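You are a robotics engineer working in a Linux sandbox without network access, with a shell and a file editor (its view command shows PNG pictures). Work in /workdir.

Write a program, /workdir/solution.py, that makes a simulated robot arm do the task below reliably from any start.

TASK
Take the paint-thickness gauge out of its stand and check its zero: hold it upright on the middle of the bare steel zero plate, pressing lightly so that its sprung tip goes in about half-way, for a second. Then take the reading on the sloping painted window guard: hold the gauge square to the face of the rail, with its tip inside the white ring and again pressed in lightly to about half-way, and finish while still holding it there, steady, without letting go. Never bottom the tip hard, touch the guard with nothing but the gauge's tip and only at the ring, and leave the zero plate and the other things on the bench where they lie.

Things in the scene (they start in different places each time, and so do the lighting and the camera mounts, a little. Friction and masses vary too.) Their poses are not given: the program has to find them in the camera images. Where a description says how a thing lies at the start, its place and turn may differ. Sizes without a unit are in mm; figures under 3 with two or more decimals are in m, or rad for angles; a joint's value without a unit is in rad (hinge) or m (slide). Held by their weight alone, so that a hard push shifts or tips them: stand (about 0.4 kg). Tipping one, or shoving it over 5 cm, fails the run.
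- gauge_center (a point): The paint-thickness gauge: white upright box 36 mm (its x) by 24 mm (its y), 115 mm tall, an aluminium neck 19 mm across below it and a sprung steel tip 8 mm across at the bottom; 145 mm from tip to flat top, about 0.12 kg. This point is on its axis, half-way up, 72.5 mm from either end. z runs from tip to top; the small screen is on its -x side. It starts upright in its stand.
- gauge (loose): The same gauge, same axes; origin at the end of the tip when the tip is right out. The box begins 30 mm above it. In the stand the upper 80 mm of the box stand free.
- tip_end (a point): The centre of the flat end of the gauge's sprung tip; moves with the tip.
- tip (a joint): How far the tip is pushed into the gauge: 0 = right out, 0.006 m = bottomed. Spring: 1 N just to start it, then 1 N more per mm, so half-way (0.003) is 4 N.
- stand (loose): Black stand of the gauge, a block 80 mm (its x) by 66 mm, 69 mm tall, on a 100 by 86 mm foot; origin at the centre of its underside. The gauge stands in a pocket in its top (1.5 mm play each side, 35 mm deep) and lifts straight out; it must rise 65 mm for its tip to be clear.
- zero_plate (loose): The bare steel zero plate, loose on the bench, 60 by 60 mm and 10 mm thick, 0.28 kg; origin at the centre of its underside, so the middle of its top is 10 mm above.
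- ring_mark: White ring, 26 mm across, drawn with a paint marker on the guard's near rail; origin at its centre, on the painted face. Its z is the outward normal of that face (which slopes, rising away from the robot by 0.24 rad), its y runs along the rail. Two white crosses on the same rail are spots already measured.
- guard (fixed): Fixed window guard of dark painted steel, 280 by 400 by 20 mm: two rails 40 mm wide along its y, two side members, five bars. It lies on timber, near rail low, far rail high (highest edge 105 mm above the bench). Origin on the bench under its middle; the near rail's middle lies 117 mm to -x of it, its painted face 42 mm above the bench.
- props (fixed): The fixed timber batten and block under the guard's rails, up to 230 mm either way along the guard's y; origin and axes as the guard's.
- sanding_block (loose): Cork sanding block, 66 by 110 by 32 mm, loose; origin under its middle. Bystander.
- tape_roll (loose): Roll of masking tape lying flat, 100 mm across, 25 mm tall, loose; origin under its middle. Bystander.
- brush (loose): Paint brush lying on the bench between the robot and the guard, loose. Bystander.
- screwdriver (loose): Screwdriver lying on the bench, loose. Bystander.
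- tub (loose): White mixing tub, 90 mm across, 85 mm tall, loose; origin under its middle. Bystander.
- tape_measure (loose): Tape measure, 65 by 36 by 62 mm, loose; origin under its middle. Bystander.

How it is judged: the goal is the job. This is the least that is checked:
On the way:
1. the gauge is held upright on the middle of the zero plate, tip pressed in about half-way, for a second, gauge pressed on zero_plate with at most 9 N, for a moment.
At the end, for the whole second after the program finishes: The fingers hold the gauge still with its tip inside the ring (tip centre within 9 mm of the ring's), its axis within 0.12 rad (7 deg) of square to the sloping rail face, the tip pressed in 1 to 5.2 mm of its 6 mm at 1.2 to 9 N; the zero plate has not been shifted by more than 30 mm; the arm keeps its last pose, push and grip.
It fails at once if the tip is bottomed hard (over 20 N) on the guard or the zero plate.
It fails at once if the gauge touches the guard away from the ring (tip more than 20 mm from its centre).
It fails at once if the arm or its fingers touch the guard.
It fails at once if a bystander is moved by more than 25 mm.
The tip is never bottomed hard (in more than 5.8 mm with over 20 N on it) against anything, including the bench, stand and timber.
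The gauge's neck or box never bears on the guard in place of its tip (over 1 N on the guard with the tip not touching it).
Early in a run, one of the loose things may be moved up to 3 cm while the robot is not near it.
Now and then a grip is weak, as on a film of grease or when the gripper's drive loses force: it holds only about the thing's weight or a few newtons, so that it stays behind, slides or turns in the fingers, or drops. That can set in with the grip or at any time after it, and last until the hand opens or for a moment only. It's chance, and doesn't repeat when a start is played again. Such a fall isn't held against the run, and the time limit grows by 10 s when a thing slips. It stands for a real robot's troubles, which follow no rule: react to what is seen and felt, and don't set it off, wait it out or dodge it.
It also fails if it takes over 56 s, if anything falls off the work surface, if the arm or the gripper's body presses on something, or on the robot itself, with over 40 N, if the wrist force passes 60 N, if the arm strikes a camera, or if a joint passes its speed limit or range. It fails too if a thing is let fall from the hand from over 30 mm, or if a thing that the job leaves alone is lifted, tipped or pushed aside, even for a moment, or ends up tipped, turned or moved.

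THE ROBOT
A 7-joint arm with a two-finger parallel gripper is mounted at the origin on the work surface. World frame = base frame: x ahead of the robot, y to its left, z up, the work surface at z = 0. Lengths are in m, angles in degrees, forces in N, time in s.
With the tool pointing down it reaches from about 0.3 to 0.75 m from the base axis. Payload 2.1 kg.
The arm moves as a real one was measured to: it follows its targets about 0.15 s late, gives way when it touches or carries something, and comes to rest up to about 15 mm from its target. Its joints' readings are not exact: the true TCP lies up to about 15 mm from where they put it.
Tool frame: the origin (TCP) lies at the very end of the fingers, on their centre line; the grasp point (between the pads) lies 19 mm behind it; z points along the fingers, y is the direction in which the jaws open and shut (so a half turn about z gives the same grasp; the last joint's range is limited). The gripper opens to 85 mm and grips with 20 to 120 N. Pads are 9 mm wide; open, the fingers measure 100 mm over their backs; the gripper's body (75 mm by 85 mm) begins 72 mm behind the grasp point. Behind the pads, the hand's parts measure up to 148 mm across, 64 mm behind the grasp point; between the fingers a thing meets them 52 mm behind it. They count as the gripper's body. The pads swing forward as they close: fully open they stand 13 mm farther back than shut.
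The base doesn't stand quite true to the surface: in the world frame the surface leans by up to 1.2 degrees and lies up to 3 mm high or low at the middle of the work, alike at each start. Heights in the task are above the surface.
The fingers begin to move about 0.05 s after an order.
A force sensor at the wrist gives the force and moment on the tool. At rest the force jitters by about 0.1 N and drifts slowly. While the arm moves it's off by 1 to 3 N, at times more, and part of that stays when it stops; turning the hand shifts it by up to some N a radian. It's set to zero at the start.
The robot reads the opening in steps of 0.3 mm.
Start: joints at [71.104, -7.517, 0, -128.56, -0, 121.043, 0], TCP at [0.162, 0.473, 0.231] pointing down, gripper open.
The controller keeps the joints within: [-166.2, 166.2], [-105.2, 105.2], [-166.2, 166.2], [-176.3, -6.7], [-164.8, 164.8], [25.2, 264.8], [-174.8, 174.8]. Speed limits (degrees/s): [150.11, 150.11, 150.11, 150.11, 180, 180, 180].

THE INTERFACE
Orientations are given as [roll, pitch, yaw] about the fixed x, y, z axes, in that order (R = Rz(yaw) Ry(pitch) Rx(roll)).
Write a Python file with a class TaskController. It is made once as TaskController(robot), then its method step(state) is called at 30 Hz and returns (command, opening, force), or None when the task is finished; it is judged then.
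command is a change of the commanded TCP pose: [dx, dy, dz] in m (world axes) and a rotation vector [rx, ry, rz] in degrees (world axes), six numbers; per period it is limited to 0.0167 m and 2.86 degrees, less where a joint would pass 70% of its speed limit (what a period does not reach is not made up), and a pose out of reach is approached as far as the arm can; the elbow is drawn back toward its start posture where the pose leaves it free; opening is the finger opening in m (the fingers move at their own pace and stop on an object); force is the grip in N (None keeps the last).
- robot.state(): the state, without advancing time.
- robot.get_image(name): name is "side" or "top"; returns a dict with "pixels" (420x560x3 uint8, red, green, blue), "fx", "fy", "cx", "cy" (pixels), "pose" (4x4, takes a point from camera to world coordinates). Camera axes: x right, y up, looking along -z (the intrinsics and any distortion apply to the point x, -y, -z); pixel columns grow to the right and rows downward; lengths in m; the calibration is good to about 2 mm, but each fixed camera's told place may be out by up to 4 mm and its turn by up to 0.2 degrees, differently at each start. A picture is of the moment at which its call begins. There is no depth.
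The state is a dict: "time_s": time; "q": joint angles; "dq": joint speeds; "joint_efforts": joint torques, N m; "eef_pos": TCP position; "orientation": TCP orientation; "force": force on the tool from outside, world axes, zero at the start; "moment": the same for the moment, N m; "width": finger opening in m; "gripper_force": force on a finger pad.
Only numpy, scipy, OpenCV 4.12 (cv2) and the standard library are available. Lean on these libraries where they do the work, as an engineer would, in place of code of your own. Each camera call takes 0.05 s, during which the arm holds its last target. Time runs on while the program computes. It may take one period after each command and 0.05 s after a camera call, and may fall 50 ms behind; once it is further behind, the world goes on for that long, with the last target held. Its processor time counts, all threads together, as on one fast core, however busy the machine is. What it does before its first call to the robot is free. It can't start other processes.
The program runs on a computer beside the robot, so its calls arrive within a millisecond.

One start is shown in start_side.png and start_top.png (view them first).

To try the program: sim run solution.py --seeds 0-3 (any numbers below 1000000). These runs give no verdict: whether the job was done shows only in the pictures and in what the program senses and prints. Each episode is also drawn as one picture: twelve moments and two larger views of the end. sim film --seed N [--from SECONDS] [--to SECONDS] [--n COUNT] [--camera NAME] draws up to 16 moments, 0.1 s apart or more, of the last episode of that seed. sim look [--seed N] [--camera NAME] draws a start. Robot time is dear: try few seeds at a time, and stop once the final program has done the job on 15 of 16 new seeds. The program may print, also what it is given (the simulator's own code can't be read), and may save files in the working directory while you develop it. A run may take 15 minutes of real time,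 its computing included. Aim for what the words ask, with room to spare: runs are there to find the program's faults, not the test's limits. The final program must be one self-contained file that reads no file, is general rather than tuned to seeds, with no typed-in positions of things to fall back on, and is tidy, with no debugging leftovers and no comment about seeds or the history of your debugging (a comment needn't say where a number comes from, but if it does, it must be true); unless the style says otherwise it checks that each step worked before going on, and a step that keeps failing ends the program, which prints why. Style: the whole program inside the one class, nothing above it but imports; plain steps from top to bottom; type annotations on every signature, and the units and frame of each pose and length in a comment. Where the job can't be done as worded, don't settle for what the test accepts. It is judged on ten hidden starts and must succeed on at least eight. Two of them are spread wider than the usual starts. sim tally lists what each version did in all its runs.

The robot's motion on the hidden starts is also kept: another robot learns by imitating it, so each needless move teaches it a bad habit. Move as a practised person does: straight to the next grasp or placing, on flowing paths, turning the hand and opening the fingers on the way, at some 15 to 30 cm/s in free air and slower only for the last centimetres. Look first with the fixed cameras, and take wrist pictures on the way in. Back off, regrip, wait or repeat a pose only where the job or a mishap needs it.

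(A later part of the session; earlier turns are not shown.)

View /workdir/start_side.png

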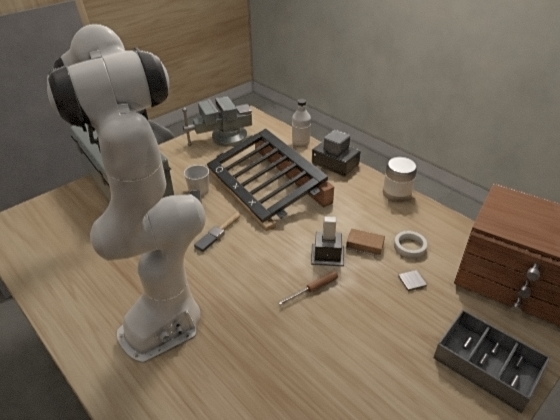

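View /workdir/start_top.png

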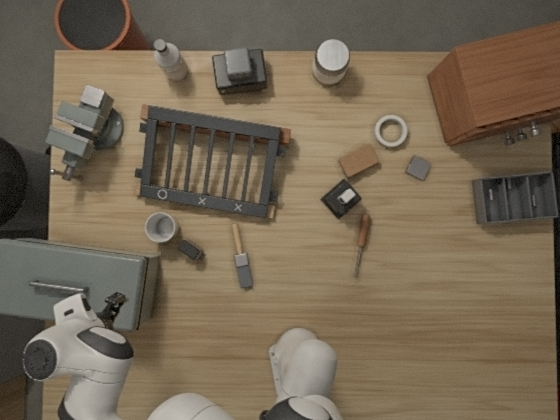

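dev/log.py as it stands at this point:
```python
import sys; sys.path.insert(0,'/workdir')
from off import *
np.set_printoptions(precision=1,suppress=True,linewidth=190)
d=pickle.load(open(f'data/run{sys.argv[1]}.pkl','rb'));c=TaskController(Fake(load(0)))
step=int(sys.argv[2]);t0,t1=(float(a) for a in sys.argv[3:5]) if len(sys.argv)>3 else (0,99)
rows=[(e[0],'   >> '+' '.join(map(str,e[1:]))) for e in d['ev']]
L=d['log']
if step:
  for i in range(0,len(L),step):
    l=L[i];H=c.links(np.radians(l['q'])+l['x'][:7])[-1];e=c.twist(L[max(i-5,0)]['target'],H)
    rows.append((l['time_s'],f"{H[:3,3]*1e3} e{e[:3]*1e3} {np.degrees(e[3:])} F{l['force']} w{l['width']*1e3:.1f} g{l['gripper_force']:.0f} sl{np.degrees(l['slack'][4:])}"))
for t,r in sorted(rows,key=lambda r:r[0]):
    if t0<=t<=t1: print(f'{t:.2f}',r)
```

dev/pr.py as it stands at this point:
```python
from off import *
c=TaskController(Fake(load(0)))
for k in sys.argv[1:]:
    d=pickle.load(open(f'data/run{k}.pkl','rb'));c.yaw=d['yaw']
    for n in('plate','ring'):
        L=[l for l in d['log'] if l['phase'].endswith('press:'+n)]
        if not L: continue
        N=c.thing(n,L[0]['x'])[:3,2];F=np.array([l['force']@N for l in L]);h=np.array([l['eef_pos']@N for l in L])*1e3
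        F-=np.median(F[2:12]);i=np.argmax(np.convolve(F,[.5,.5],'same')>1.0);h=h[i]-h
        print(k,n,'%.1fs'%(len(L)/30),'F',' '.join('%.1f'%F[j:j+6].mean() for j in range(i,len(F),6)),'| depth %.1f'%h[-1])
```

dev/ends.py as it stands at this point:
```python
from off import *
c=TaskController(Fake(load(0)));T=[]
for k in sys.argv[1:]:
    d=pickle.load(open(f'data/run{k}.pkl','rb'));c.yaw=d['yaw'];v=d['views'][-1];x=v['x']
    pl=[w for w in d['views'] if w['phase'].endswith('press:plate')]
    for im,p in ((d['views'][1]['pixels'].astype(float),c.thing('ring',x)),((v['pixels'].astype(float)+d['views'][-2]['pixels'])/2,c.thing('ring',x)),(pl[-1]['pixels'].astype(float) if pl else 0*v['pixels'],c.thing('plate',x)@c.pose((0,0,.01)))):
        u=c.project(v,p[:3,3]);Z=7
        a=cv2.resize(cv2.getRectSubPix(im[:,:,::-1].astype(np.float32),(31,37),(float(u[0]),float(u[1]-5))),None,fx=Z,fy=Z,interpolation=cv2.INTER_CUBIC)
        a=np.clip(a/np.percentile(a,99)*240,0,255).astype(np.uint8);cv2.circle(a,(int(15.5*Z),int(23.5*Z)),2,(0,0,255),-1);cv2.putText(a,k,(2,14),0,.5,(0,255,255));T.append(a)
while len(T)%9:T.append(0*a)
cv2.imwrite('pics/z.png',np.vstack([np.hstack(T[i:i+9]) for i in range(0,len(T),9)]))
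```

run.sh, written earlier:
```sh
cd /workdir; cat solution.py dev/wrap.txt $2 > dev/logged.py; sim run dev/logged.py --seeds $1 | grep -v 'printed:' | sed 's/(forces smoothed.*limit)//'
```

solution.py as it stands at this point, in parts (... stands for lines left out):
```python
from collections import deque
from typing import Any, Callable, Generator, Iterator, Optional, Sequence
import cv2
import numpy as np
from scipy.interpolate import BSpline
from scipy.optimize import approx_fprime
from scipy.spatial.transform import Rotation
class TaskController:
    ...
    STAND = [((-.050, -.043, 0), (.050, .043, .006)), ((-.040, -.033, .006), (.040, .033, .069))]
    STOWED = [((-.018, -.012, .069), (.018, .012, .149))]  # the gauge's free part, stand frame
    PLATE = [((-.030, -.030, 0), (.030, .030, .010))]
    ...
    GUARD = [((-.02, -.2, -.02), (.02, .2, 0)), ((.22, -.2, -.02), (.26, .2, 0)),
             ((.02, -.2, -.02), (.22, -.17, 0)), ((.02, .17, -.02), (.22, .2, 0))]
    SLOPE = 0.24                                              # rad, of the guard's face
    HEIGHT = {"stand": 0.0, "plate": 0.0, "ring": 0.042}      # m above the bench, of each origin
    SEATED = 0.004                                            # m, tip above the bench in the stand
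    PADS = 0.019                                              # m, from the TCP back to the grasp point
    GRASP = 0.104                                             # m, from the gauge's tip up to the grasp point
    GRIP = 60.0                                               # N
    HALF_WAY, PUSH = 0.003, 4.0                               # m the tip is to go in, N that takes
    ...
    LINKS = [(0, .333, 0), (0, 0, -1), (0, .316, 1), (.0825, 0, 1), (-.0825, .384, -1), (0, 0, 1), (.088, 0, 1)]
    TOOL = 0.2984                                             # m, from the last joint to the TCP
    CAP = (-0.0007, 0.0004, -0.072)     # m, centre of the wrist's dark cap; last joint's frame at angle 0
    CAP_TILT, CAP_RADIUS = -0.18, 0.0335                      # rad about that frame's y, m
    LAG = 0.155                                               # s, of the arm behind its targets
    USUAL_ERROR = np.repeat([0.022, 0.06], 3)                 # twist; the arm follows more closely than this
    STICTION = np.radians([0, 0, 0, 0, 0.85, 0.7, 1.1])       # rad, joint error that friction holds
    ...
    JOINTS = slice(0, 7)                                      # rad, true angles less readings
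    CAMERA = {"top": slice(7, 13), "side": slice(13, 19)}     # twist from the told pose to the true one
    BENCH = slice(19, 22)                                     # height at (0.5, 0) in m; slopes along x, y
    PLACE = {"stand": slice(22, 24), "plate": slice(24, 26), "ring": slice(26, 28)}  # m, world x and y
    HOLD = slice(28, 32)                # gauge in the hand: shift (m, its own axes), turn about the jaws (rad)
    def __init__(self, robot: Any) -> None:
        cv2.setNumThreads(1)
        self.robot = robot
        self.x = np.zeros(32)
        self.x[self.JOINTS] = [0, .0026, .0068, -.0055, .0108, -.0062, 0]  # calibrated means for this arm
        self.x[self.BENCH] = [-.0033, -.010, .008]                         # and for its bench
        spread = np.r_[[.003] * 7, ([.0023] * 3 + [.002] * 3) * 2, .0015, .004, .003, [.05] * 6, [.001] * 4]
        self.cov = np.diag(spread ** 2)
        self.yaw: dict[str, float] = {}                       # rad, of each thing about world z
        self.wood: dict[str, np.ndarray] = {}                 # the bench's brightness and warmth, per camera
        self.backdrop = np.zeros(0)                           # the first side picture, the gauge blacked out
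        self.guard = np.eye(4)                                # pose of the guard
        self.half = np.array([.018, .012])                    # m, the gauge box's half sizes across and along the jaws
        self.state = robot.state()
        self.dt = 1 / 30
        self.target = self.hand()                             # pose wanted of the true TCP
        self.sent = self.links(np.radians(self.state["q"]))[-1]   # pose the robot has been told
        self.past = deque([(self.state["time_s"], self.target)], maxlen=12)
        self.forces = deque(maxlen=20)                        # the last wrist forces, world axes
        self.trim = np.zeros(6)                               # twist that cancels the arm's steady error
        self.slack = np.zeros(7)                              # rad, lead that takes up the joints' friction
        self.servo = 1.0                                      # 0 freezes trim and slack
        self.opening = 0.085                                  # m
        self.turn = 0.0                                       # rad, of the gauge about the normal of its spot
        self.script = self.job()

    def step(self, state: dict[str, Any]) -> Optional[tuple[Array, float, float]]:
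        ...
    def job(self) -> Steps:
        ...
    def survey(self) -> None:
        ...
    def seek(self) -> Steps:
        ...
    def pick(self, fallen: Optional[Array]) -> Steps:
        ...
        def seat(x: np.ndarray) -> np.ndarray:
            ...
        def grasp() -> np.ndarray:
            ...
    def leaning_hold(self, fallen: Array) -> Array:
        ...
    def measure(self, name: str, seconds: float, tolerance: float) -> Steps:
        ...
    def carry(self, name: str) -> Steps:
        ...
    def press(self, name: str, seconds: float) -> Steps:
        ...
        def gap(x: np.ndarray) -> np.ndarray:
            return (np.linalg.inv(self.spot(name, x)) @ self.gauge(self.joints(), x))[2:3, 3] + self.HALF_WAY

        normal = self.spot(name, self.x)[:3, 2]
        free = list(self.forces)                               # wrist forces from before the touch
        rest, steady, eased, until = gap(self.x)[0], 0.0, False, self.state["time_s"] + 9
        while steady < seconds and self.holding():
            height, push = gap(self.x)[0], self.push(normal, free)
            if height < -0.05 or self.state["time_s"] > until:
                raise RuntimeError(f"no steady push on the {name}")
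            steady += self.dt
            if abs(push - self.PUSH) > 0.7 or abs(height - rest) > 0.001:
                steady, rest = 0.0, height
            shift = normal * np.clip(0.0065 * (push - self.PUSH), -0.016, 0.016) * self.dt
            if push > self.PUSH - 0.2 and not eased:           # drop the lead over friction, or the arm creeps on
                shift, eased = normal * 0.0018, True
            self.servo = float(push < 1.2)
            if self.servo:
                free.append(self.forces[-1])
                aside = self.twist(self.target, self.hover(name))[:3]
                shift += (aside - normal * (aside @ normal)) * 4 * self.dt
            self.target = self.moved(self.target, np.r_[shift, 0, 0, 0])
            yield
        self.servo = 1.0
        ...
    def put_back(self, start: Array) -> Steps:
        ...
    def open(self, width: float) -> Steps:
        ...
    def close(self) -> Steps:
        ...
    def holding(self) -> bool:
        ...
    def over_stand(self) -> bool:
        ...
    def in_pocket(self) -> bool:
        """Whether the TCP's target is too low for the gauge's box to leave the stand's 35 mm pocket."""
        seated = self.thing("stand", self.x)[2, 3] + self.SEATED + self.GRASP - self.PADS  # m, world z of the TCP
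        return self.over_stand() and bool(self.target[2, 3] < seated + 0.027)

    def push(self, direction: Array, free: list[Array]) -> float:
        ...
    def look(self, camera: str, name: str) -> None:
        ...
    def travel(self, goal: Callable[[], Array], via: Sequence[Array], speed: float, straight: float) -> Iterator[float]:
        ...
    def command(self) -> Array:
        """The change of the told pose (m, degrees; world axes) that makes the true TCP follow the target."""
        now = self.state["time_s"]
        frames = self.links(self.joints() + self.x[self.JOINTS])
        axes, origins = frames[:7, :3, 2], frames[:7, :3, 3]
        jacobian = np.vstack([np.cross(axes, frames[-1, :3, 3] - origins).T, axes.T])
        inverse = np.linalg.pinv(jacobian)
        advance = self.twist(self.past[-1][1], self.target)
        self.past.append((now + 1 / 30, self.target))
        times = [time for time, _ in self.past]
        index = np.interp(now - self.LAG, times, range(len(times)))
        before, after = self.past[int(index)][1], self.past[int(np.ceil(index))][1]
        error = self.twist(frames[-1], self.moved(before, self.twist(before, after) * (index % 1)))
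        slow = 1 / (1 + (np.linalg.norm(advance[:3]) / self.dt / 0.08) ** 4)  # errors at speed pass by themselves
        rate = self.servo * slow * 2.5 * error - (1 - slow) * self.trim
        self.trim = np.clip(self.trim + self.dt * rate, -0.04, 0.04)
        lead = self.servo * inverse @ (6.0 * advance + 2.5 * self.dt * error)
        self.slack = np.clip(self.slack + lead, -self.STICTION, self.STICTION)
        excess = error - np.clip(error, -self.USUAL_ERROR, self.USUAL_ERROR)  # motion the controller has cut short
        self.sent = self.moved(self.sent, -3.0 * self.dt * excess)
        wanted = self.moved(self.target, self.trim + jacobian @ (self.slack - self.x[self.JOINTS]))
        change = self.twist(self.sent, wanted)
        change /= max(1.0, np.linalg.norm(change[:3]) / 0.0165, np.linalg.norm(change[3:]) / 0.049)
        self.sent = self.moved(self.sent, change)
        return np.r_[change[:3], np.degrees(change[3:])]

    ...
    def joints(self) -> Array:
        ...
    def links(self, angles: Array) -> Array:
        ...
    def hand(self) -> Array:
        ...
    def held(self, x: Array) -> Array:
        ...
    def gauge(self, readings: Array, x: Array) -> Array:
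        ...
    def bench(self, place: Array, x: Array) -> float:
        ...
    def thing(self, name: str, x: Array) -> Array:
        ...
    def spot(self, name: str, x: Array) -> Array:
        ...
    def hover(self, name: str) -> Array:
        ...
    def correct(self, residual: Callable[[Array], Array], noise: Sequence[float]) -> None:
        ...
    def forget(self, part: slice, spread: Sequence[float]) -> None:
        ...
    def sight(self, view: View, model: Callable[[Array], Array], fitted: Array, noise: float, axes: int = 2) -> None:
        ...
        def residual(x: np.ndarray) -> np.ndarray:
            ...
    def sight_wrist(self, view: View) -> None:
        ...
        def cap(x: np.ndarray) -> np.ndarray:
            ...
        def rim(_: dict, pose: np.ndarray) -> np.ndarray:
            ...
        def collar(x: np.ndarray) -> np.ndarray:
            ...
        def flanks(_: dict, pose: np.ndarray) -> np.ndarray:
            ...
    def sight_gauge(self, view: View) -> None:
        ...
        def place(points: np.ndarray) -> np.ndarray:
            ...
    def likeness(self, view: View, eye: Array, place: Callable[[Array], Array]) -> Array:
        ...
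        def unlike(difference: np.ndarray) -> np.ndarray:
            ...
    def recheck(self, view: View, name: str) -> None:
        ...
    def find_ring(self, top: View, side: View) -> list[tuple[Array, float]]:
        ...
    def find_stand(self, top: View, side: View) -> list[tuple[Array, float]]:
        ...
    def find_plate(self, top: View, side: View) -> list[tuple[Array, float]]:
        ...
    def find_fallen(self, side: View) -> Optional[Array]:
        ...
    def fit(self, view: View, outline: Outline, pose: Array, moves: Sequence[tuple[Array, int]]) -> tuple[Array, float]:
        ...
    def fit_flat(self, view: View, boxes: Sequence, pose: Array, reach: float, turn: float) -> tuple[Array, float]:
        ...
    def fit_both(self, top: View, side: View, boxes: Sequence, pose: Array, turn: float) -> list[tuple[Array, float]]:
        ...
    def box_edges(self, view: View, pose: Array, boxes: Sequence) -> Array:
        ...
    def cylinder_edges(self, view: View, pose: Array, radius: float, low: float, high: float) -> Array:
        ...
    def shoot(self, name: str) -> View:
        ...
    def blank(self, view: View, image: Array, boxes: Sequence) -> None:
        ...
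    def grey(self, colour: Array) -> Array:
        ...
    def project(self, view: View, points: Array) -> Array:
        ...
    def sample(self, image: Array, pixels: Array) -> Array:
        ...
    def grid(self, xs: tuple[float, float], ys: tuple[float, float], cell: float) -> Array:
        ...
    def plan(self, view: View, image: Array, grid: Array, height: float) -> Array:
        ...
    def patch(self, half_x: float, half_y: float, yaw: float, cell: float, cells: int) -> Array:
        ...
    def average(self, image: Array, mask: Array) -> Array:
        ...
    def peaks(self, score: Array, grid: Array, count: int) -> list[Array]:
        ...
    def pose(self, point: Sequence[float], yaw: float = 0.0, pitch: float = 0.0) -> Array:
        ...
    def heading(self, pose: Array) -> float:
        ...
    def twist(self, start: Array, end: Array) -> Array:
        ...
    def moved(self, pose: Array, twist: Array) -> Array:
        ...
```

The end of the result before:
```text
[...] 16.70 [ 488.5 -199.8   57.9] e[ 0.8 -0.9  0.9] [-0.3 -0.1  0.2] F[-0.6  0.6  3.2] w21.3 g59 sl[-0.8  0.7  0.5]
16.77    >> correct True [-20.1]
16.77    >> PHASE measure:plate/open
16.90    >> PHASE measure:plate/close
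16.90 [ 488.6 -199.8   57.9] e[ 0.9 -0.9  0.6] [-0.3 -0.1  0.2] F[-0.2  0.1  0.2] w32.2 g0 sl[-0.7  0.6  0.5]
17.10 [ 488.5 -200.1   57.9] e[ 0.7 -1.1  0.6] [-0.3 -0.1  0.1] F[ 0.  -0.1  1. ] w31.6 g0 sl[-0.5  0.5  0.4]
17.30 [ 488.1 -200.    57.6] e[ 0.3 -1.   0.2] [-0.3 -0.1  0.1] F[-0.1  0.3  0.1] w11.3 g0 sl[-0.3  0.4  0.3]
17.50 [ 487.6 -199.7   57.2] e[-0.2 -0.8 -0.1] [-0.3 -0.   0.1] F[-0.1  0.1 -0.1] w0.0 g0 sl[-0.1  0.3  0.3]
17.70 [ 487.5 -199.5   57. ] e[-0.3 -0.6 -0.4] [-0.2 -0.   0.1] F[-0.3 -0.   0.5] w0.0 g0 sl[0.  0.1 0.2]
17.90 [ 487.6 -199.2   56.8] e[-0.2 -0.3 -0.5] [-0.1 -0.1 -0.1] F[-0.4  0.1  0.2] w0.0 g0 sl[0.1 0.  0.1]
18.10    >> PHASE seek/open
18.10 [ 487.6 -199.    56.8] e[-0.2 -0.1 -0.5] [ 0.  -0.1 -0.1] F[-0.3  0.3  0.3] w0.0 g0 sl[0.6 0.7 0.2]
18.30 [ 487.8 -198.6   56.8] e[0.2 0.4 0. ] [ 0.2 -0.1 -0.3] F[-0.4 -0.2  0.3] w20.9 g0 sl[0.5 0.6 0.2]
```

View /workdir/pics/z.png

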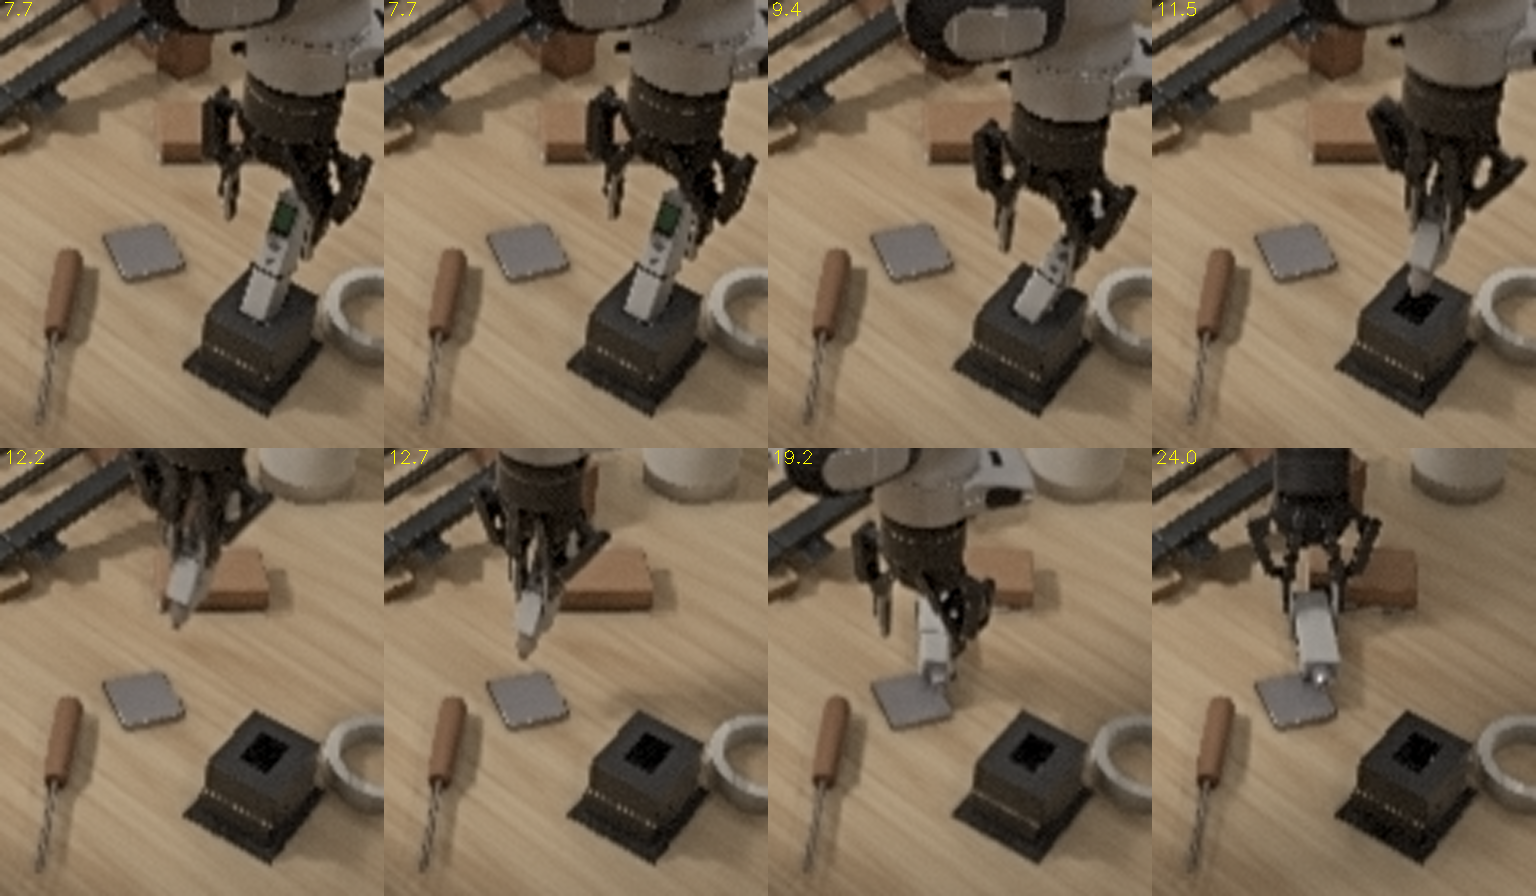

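```bash
cd /workdir && sed -i 's/seated + 0.027)/seated + 0.024)/' solution.py && awk 'length>120{print FNR": "length}' solution.py; md5sum solution.py; bash dev/run.sh 104-107 | grep -v drawn
```

```text
9f037f6c69aa83b688676b33ec91f685  solution.py
seed 104: ran (18.92 s, 0.35 s of it while the program computed)
  peaks : {'wrist_N': 5.03, 'joint_speed': 0.35}
    run 45 t 17.5 tip-ring mm [ 4.8 -0.1 -3.4] tilt 1.1 hold [ 0.4 -0.   1.   0. ] [-0.1, 0.4] [array([ 1. , -1. , -0.1])] rej 0 pick0.5 close4.8 carry5.2 press8.0 carry10.3 press14.2
seed 105: ran (18.17 s, 0.34 s of it while the program computed)
  peaks : {'wrist_N': 7.16, 'joint_speed': 0.26}
    run 48 t 16.7 tip-ring mm [ 2.3  0.5 -3.2] tilt 0.3 hold [-1.6  0.   0.8  0.1] [-0.2, -0.3] [array([1.1, 1. , 0.3])] rej 0 pick0.5 close4.6 carry5.1 press7.9 carry10.2 press13.2
seed 106: ran (19.17 s, 0.34 s of it while the program computed)
  peaks : {'wrist_N': 5.31, 'joint_speed': 0.24}
    run 46 t 17.7 tip-ring mm [ 5.  -1.4 -2.9] tilt 1.2 hold [-3.   0.   0.9  0.1] [-0.3, 0.2] [array([ 2.7,  1.7, -0.3])] rej 0 pick0.5 close4.9 carry5.4 press8.5 carry10.8 press13.6
seed 107: ran (19.77 s, 0.34 s of it while the program computed)
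  peaks : {'wrist_N': 5.03, 'joint_speed': 0.31}
    run 47 t 18.3 tip-ring mm [ 4.  -0.7 -2.9] tilt 0.9 hold [ 0.5 -0.  -0.2  0. ] [-0.0, 1.1] [array([ 1.1, -0.5,  0.6])] rej 0 pick0.5 close4.0 carry4.5 press7.7 carry10.8 press15.0
4 run
```

```bash
cd /workdir && python3 dev/log.py 46 4 12.6 19.2 | cut -c1-150; python3 dev/pr.py 45 46 47 48; python3 dev/ends.py 36 37 38 45 46 47 48 42 44
```

View /workdir/pics/z.png

```text
12.68 [500.3 238.7 210.2] e[-6.7  4.1 -0.1] [-0.2 -0.2  0.3] F[ 0.   0.9 -0.2] w22.6 g59 sl[-0.8  0.7  1.1]
12.81 [509.7 252.9 199. ] e[-11.3  -7.7   7.4] [-0.3  0.3 -0.1] F[-0.4  1.3  0.7] w22.6 g59 sl[-0.8  0.7  1.1]
12.88    >> fit top sight_wrist.rim 0.63 [0.8 0.5] 0.0
12.99 [519.6 257.2 166. ] e[-6.2 -3.6 -6.8] [-0.3  0.8 -0.1] F[ 0.9 -0.9 -3. ] w22.6 g59 sl[-0.8  0.7  1.1]
13.12    >> fit side sight_wrist.rim 0.42 [-0.4 -0.7] 0.0
13.12    >> fit side sight_wrist.flanks 0.55 [2.8 0. ] 0.0
13.12    >> gauge [-2.9  0.   0.9  0. ] 0.98
13.12 [525.8 256.9 152.6] e[-4.5 -3.9 -1.8] [-0.2  0.7 -0.1] F[ 1.2 -0.2 -1.9] w22.6 g59 sl[-0.8  0.7  1.1]
13.31 [530.4 258.9 143.7] e[-1.9 -1.9 -2.2] [-0.1  0.4 -0.1] F[ 0.1 -0.4 -1.1] w22.6 g59 sl[-0.8  0.7  1.1]
13.44 [532.4 260.6 140.2] e[-2.  -0.2  2. ] [-0.1  0.2 -0. ] F[-0.3  0.7 -1.1] w22.6 g59 sl[-0.8  0.7  1.1]
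13.57 [533.9 261.1 136.2] e[-1.3  0.3  1.7] [-0.   0.1  0. ] F[ 0.3 -0.6 -1. ] w22.6 g59 sl[-0.8  0.7  1.1]
13.64    >> PHASE measure:ring/press:ring
13.71 [535.3 261.  133. ] e[-0.5  0.2  1. ] [ 0.  0. -0.] F[-0.2 -0.1 -0.7] w22.6 g59 sl[-0.8  0.7  1.1]
13.84 [536.4 261.  130.8] e[0.1 0.2 0.6] [ 0. -0. -0.] F[ 0.5 -0.1 -1. ] w22.6 g59 sl[-0.8  0.7  1.1]
13.97 [536.9 261.  128.9] e[0.1 0.3 0.9] [ 0. -0. -0.] F[ 0.2 -0.1 -0.9] w22.6 g59 sl[-0.8  0.7  1.1]
14.11 [537.2 261.  126.9] e[-0.1  0.2  0.9] [ 0. -0.  0.] F[ 0.5 -0.5 -0.6] w22.6 g59 sl[-0.8  0.7  1.1]
14.24 [537.6 260.8 124.6] e[-0.2  0.1  0.7] [-0. -0.  0.] F[ 0.3 -1.3 -1.3] w22.6 g59 sl[-0.8  0.7  1.1]
14.38 [538.2 260.8 122.5] e[-0.1  0.   0.6] [-0. -0. -0.] F[-0.2  0.1  0.4] w22.6 g59 sl[-0.8  0.7  1.1]
14.51 [538.7 260.9 121.7] e[-0.1  0.1  1.9] [-0.  -0.1  0. ] F[-0.8 -0.5  1.4] w22.6 g59 sl[-0.8  0.7  1.1]
14.64 [538.9 260.9 121.1] e[-0.3  0.2  3.2] [-0.1 -0.1  0. ] F[-1.2 -0.4  2.1] w22.6 g59 sl[-0.8  0.7  1.1]
14.78 [539.2 260.9 120.4] e[-0.3  0.2  3.6] [-0.1 -0.2  0.1] F[-1.  -0.4  2.7] w22.6 g59 sl[-0.8  0.7  1.1]
14.91 [539.5 261.  120.3] e[-0.2  0.3  4. ] [-0.1 -0.2  0.1] F[-1.4 -0.5  2.9] w22.6 g59 sl[-0.8  0.7  1.1]
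15.04 [540.1 261.2 120.8] e[0.8 0.5 2.9] [-0.2 -0.3  0.1] F[-0.8 -0.4  2. ] w22.6 g59 sl[-0.8  0.7  1.1]
15.18 [540.5 261.2 121.1] e[1.2 0.5 3.1] [-0.2 -0.4  0.1] F[-1.   0.1  2.3] w22.6 g59 sl[-0.8  0.7  1.1]
15.31 [540.5 261.2 121.1] e[1.1 0.5 3.7] [-0.3 -0.4  0.1] F[-0.9  0.1  2.2] w22.6 g59 sl[-0.8  0.7  1.1]
15.44 [540.7 261.1 121. ] e[1.2 0.4 4.2] [-0.3 -0.5  0.1] F[-1.1  0.1  2.1] w22.6 g59 sl[-0.8  0.7  1.1]
15.57 [540.9 261.  120.8] e[1.3 0.3 4.5] [-0.3 -0.5  0.1] F[-1.2  0.1  2.3] w22.6 g59 sl[-0.8  0.7  1.1]
15.71 [541.1 261.  120.5] e[1.3 0.3 4.7] [-0.4 -0.6  0.2] F[-1.3 -0.1  2.8] w22.6 g59 sl[-0.8  0.7  1.1]
15.84 [541.2 260.9 120.3] e[1.4 0.3 4.9] [-0.4 -0.6  0.2] F[-1.3  0.   2.9] w22.6 g59 sl[-0.8  0.7  1.1]
15.97 [541.4 260.9 120.4] e[1.5 0.2 4.8] [-0.4 -0.6  0.2] F[-1.4  0.1  2.7] w22.6 g59 sl[-0.8  0.7  1.1]
16.11 [541.5 260.8 120.4] e[1.6 0.1 4.9] [-0.5 -0.7  0.2] F[-1.2  0.1  2.7] w22.6 g59 sl[-0.8  0.7  1.1]
16.24 [541.6 260.8 120.4] e[1.8 0.1 4.8] [-0.5 -0.7  0.2] F[-1.2  0.2  3. ] w22.6 g59 sl[-0.8  0.7  1.1]
16.27    >> correct True [0.2]
16.27    >> gauge [-3.   0.   0.9  0. ] 0.7
16.27    >> PHASE 
16.43 [541.7 260.8 120.4] e[1.9 0.1 4.8] [-0.6 -0.7  0.2] F[-1.  0.  3.] w22.6 g59 sl[-0.8  0.7  1.1]
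16.56 [541.8 260.7 120.4] e[2.  0.  4.8] [-0.6 -0.8  0.2] F[-1.2  0.4  3.1] w22.6 g59 sl[-0.8  0.7  1.1]
16.69 [541.9 260.6 120.5] e[ 2.1 -0.1  4.8] [-0.6 -0.8  0.2] F[-1.2  0.   3.1] w22.6 g59 sl[-0.8  0.7  1.1]
16.82 [542.  260.6 120.5] e[ 2.2 -0.1  4.9] [-0.6 -0.8  0.2] F[-1.6 -0.1  3.2] w22.6 g59 sl[-0.8  0.7  1.1]
16.96 [542.1 260.5 120.5] e[ 2.3 -0.2  4.9] [-0.7 -0.8  0.2] F[-1.5  0.4  3.1] w22.6 g59 sl[-0.8  0.7  1.1]
17.09 [542.2 260.4 120.5] e[ 2.3 -0.2  4.9] [-0.7 -0.9  0.2] F[-1.5  0.1  3.1] w22.6 g59 sl[-0.8  0.7  1.1]
17.23 [542.3 260.4 120.6] e[ 2.4 -0.3  5. ] [-0.7 -0.9  0.2] F[-1.2  0.3  3.1] w22.6 g59 sl[-0.8  0.7  1.1]
17.36 [542.3 260.3 120.6] e[ 2.5 -0.4  5. ] [-0.7 -0.9  0.2] F[-1.3  0.2  3. ] w22.6 g59 sl[-0.8  0.7  1.1]
17.49 [542.4 260.3 120.6] e[ 2.6 -0.4  5. ] [-0.8 -0.9  0.2] F[-1.2  0.4  3.2] w22.6 g59 sl[-0.8  0.7  1.1]
17.62 [542.4 260.3 120.6] e[ 2.6 -0.4  5. ] [-0.8 -0.9  0.2] F[-1.2  0.2  2.9] w22.6 g59 sl[-0.8  0.7  1.1]
45 plate 2.3s F 2.0 3.0 4.0 3.7 3.8 3.7 3.9 3.9 | depth 2.5
45 ring 3.2s F 2.3 3.4 4.1 4.0 4.1 4.3 4.3 4.3 4.2 4.3 4.4 4.4 4.3 | depth 2.8
46 plate 2.3s F 2.4 3.5 4.2 4.3 4.4 4.4 4.4 4.3 | depth 2.6
46 ring 4.0s F 2.2 3.4 3.9 3.4 3.4 3.3 3.9 4.1 4.0 4.0 4.2 4.2 4.3 4.2 4.2 4.1 4.1 | depth 2.6
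47 plate 3.1s F 2.2 3.3 4.1 4.3 4.5 4.7 4.4 4.2 4.0 4.2 4.1 4.0 | depth 2.6
47 ring 3.2s F 2.2 3.5 3.9 4.2 3.8 3.8 4.1 4.1 4.2 4.1 4.1 4.1 4.1 | depth 2.6
48 plate 2.3s F 2.2 3.1 3.9 3.9 3.9 3.9 3.9 3.9 | depth 2.1
48 ring 3.5s F 2.5 3.8 4.5 4.3 4.2 4.1 4.1 4.1 4.1 4.2 4.2 4.2 4.2 4.1 | depth 2.3
```

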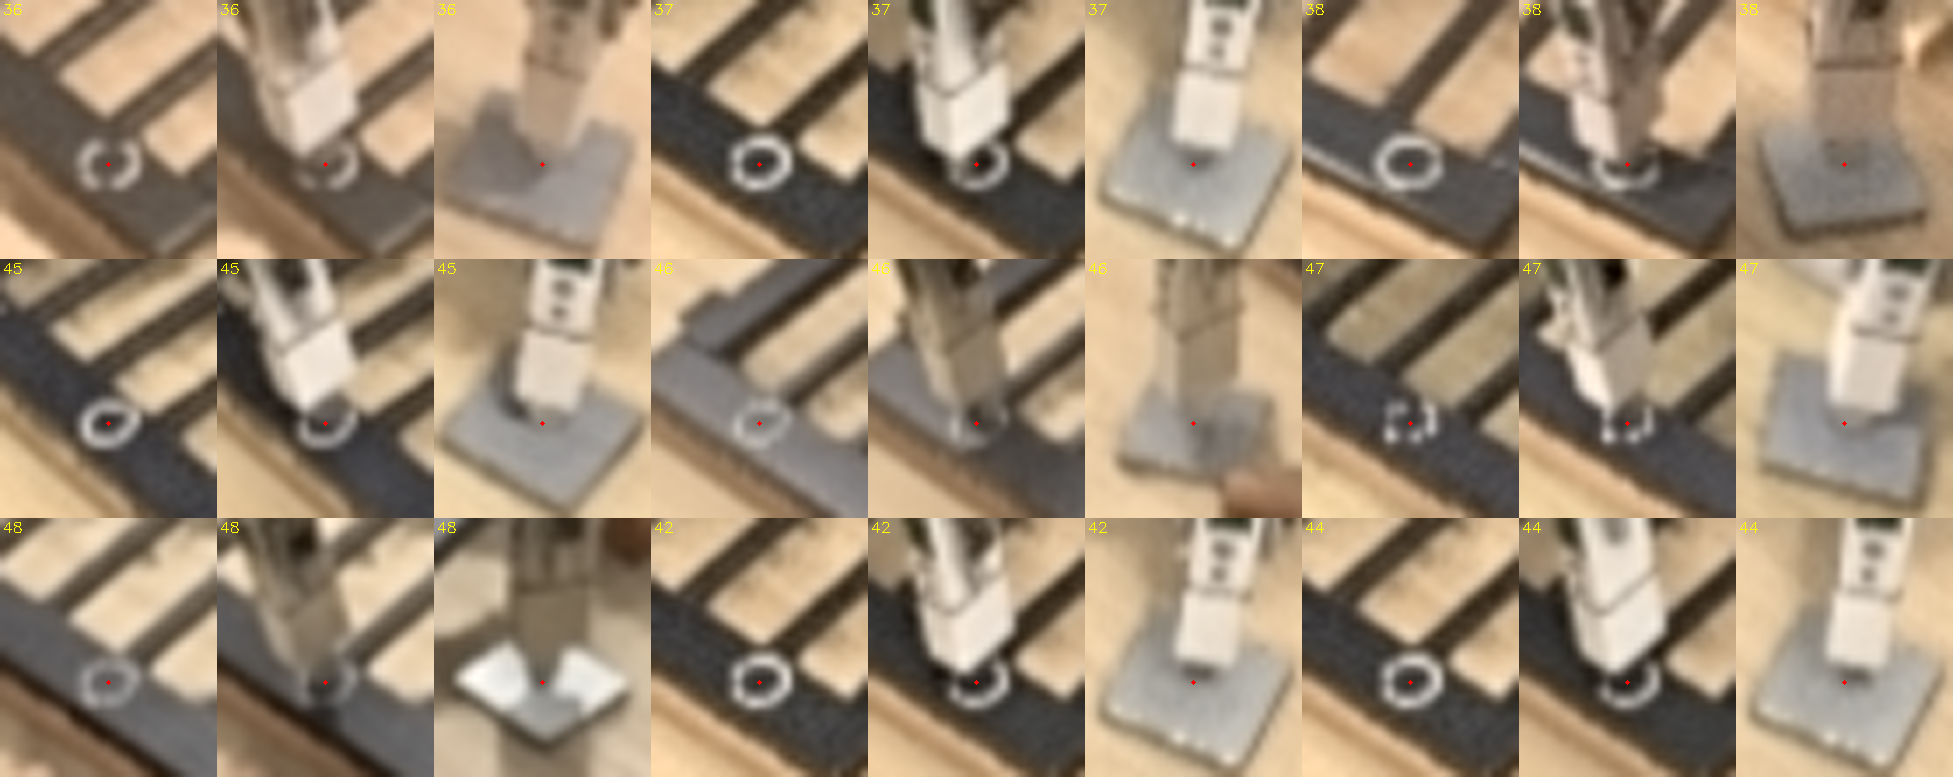

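```bash
cd /workdir && cat > dev/ed.py <<'EOF'
s=open('solution.py').read()
def r(a,b):
    global s
    assert s.count(a)==1,(a,s.count(a)); s=s.replace(a,b)
r("""        lead = self.servo * inverse @ (6.0 * advance + 2.5 * self.dt * error)
""","""        lead = inverse @ (6.0 * advance + 2.5 * self.dt * error) if self.servo else -4.0 * self.dt * self.slack
""")
r("""        self.servo = 1.0                                      # 0 freezes trim and slack
""","""        self.servo = True                                     # off while pressing: trim is kept, slack fades
""")
r("self.servo = float(push < 1.2)","self.servo = push < 1.2")
r("        self.servo = 1.0\n","        self.servo = True\n")
open('solution.py','w').write(s)
EOF
python3 dev/ed.py; bash dev/run.sh 106-107 | grep -v drawn; python3 dev/pr.py 49 50; python3 dev/log.py 49 6 14 19.2 | cut -c1-150;python3 dev/log.py 50 6 14 19.2 | cut -c1-150
```

```text
seed 106: ran (18.36 s, 0.33 s of it while the program computed)
  peaks : {'wrist_N': 5.32, 'joint_speed': 0.24}
    run 49 t 16.9 tip-ring mm [ 1.8 -1.6 -2.9] tilt 0.8 hold [-3.1  0.   0.8  0.1] [-0.1, 0.3] [array([ 2.7,  1.7, -0.3])] rej 0 pick0.5 close4.9 carry5.4 press8.5 carry10.7 press13.6
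seed 107: ran (20.58 s, 0.32 s of it while the program computed)
  peaks : {'wrist_N': 5.71, 'joint_speed': 0.31}
    run 50 t 19.1 tip-ring mm [ 2.2 -0.9 -2.8] tilt 0.7 hold [0.8 0.  0.3 0. ] [0.1, 0.8] [array([ 1.1, -0.5,  0.7])] rej 0 pick0.5 close4.0 carry4.5 press7.7 carry11.1 press15.3
2 run
49 plate 2.2s F 2.3 3.6 4.1 4.2 4.3 4.3 4.2 4.1 | depth 2.5
49 ring 3.3s F 2.5 3.6 4.4 4.2 4.3 4.1 4.3 4.1 4.0 4.2 4.2 4.3 4.3 | depth 2.3
50 plate 3.4s F 2.1 3.1 3.9 4.1 4.4 4.6 4.7 4.5 4.3 4.2 4.0 4.0 4.2 3.9 | depth 2.5
50 ring 3.8s F 2.0 3.3 4.2 4.3 4.3 4.5 4.3 4.2 4.1 4.2 4.1 4.2 4.1 4.3 4.2 4.4 | depth 2.7
14.03 [537.  260.9 127.5] e[-0.   0.2  0.9] [ 0. -0.  0.] F[ 0.2 -0.3 -0.7] w22.6 g59 sl[-0.8  0.7  1.1]
14.22 [537.6 260.7 124.2] e[-0.2  0.1  0.6] [-0. -0. -0.] F[ 0.  -0.9 -1.2] w22.6 g59 sl[-0.8  0.7  1.1]
14.43 [538.5 260.7 121.9] e[-0.1  0.1  1.5] [-0.  -0.1  0. ] F[-0.7 -0.3  1.3] w22.6 g59 sl[-0.6  0.5  0.8]
14.62 [538.7 260.7 120.8] e[-0.5  0.1  3.1] [-0.1 -0.1  0. ] F[-0.6 -0.2  2.2] w22.6 g59 sl[-0.3  0.2  0.3]
14.82 [539.  260.8 119.9] e[-0.7  0.2  3.8] [-0.2 -0.1  0.1] F[-0.3  0.   2.8] w22.6 g59 sl[-0.1  0.1  0.1]
15.03 [539.1 260.8 120. ] e[-0.1  0.2  2.1] [-0.3 -0.1  0.1] F[-0.9  0.2  2.9] w22.6 g59 sl[-0.   0.   0.1]
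15.22 [539.4 260.6 120.1] e[0.2 0.  1.8] [-0.4 -0.2  0.1] F[-1.   0.4  2.9] w22.6 g59 sl[-0.  0.  0.]
15.43 [539.6 260.4 120.1] e[ 0.5 -0.2  1.8] [-0.4 -0.2  0.1] F[-0.9  0.2  2.8] w22.6 g59 sl[-0.  0.  0.]
15.46    >> correct True [0.3]
15.46    >> gauge [-3.1  0.   0.8  0. ] 0.72
15.46    >> PHASE 
15.68 [539.7 260.4 120.1] e[ 0.7 -0.2  1.6] [-0.5 -0.3  0.1] F[-1.   0.1  3. ] w22.6 g59 sl[-0.  0.  0.]
15.88 [539.9 260.2 120.1] e[ 0.9 -0.4  1.6] [-0.6 -0.3  0.1] F[-1.1  0.4  2.6] w22.6 g59 sl[-0.  0.  0.]
16.07 [540.1 260.  120.2] e[ 1.  -0.6  1.7] [-0.7 -0.4  0.1] F[-1.1  0.5  2.6] w22.6 g59 sl[-0.  0.  0.]
16.27 [540.1 259.9 120.2] e[ 1.1 -0.7  1.7] [-0.7 -0.4  0.1] F[-1.1  0.4  2.7] w22.6 g59 sl[-0.  0.  0.]
16.48 [540.1 259.9 120.2] e[ 1.1 -0.7  1.7] [-0.7 -0.4  0.1] F[-1.2  0.2  2.8] w22.6 g59 sl[-0.  0.  0.]
16.68 [540.1 260.  120.2] e[ 1.1 -0.6  1.7] [-0.7 -0.4 -0. ] F[-1.   0.4  2.7] w22.6 g59 sl[-0.  0.  0.]
16.88 [540.1 260.  120.2] e[ 1.1 -0.6  1.7] [-0.7 -0.4 -0.1] F[-0.9  0.3  2.9] w22.6 g59 sl[-0.  0.  0.]
14.07 [481.9 171.6 209.9] e[-3.1  0.7 -2.3] [0.1 1.3 1.1] F[ 1.  -0.3 -3.7] w22.6 g59 sl[-0.8  0.7  1.1]
14.27    >> fit side sight_wrist.rim 0.52 [ 0.6 -1.2] 0.0
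14.27    >> fit side sight_wrist.flanks 0.54 [1.1 0. ] 0.0
14.27    >> gauge [ 0.5  0.   0.4 -0. ] 0.97
14.27 [471.5 219.1 208.8] e[-8.8 -4.7  0.9] [-0.7  0.4  0.9] F[-0.6  0.2 -1.7] w22.6 g59 sl[-0.8  0.7  1.1]
14.52 [470.5 259.8 196.2] e[-9.5 -9.7  8.1] [-0.9 -0.   0.4] F[ 0.6  2.3 -0.1] w22.6 g59 sl[-0.8  0.7  1.1]
14.55    >> fit top sight_wrist.rim 0.63 [-0.3  0.4] 0.0
14.77 [480.2 265.3 158.9] e[-5.8 -4.9 -4.1] [-0.5  0.6 -0.1] F[-0.1  0.2 -2.4] w22.6 g59 sl[-0.8  0.7  1.1]
14.80    >> fit side sight_wrist.rim 0.52 [ 0.6 -0.1] 0.0
14.80    >> fit side sight_wrist.flanks 0.48 [ 0.5 -0. ] 0.0
14.80    >> gauge [ 0.6  0.   0.4 -0. ] 1.0
15.02 [489.2 268.2 141.6] e[-1.  -2.2 -3.4] [-0.1  0.5 -0.1] F[ 1.   1.2 -1.8] w22.6 g59 sl[-0.8  0.7  1.1]
15.22 [491.7 271.4 136.3] e[-0.6  0.8  0.5] [-0.   0.2 -0.1] F[-0.   0.4 -2.2] w22.6 g59 sl[-0.8  0.7  1.1]
15.32    >> PHASE measure:ring/press:ring
15.42 [493.2 271.3 132.8] e[-0.   0.6  1. ] [-0.  0. -0.] F[-0.1  0.2 -1.4] w22.6 g59 sl[-0.8  0.7  1.1]
15.62 [494.1 270.9 130.1] e[0.2 0.2 1.2] [-0. -0. -0.] F[ 0.3  0.  -1.4] w22.6 g59 sl[-0.8  0.7  1.1]
15.82 [494.6 271.  126.6] e[-0.1  0.2  0.9] [ 0. -0. -0.] F[ 0.1  0.9 -1.8] w22.6 g59 sl[-0.8  0.7  1.1]
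16.02 [495.2 271.  123.1] e[-0.3  0.1  0.5] [0. 0. 0.] F[-0.9 -0.2 -0. ] w22.6 g59 sl[-0.8  0.7  1.1]
16.22 [495.5 271.  121.9] e[-0.7  0.1  2.3] [-0. -0.  0.] F[-1.2 -0.2  1.2] w22.6 g59 sl[-0.4  0.3  0.5]
16.42 [495.7 271.1 120.7] e[-1.   0.1  3.3] [-0.1 -0.   0. ] F[-1.7  0.6  2.8] w22.6 g59 sl[-0.2  0.1  0.2]
16.62 [495.9 271.2 120.5] e[-0.5  0.2  1.7] [-0.2 -0.1  0.1] F[-1.8  0.5  2.6] w22.6 g59 sl[-0.1  0.1  0.1]
16.82 [495.9 271.3 120.4] e[-0.4  0.3  1.3] [-0.3 -0.1  0.1] F[-2.2  0.4  2.7] w22.6 g59 sl[-0.  0.  0.]
17.02 [496.1 271.2 120.4] e[-0.   0.3  0.8] [-0.3 -0.2  0.1] F[-1.9  0.4  2.6] w22.6 g59 sl[-0.  0.  0.]
17.22 [496.5 271.1 120.5] e[0.5 0.2 0.4] [-0.4 -0.2  0.1] F[-2.1  0.7  2.7] w22.6 g59 sl[-0.  0.  0.]
17.42 [496.9 271.  120.7] e[ 1.1  0.1 -0.2] [-0.5 -0.3  0.1] F[-1.9  0.5  2.7] w22.6 g59 sl[-0.  0.  0.]
17.62 [497.3 271.  120.8] e[ 1.5  0.1 -0.6] [-0.5 -0.3  0.1] F[-2.   0.3  2.5] w22.6 g59 sl[-0.  0.  0.]
17.68    >> correct True [0.8]
17.68    >> gauge [0.8 0.  0.3 0. ] 0.81
17.68    >> PHASE 
17.87 [497.4 270.9 120.8] e[ 1.8  0.  -1. ] [-0.6 -0.4  0.1] F[-2.   0.5  2.6] w22.6 g59 sl[-0.  0.  0.]
18.07 [497.4 270.9 120.7] e[ 1.8  0.  -1. ] [-0.6 -0.3  0. ] F[-1.8  0.2  2.4] w22.6 g59 sl[-0.  0.  0.]
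18.27 [497.5 270.9 120.7] e[ 1.8  0.  -1. ] [-0.6 -0.3 -0. ] F[-2.1  0.2  2.4] w22.6 g59 sl[-0.  0.  0.]
18.47 [497.5 270.9 120.7] e[ 1.8  0.1 -1. ] [-0.6 -0.3 -0.1] F[-1.9  0.4  2.5] w22.6 g59 sl[-0.  0.  0.]
18.67 [497.5 271.  120.7] e[ 1.8  0.1 -1.1] [-0.6 -0.3 -0.1] F[-2.1  0.3  2.3] w22.6 g59 sl[-0.  0.  0.]
18.87 [497.5 271.  120.7] e[ 1.8  0.1 -1.1] [-0.6 -0.3 -0.2] F[-1.9  0.2  2.6] w22.6 g59 sl[-0.  0.  0.]
19.07 [497.5 271.  120.6] e[ 1.8  0.1 -1.1] [-0.5 -0.3 -0.2] F[-2.   0.1  2.7] w22.6 g59 sl[-0.  0.  0.]
```

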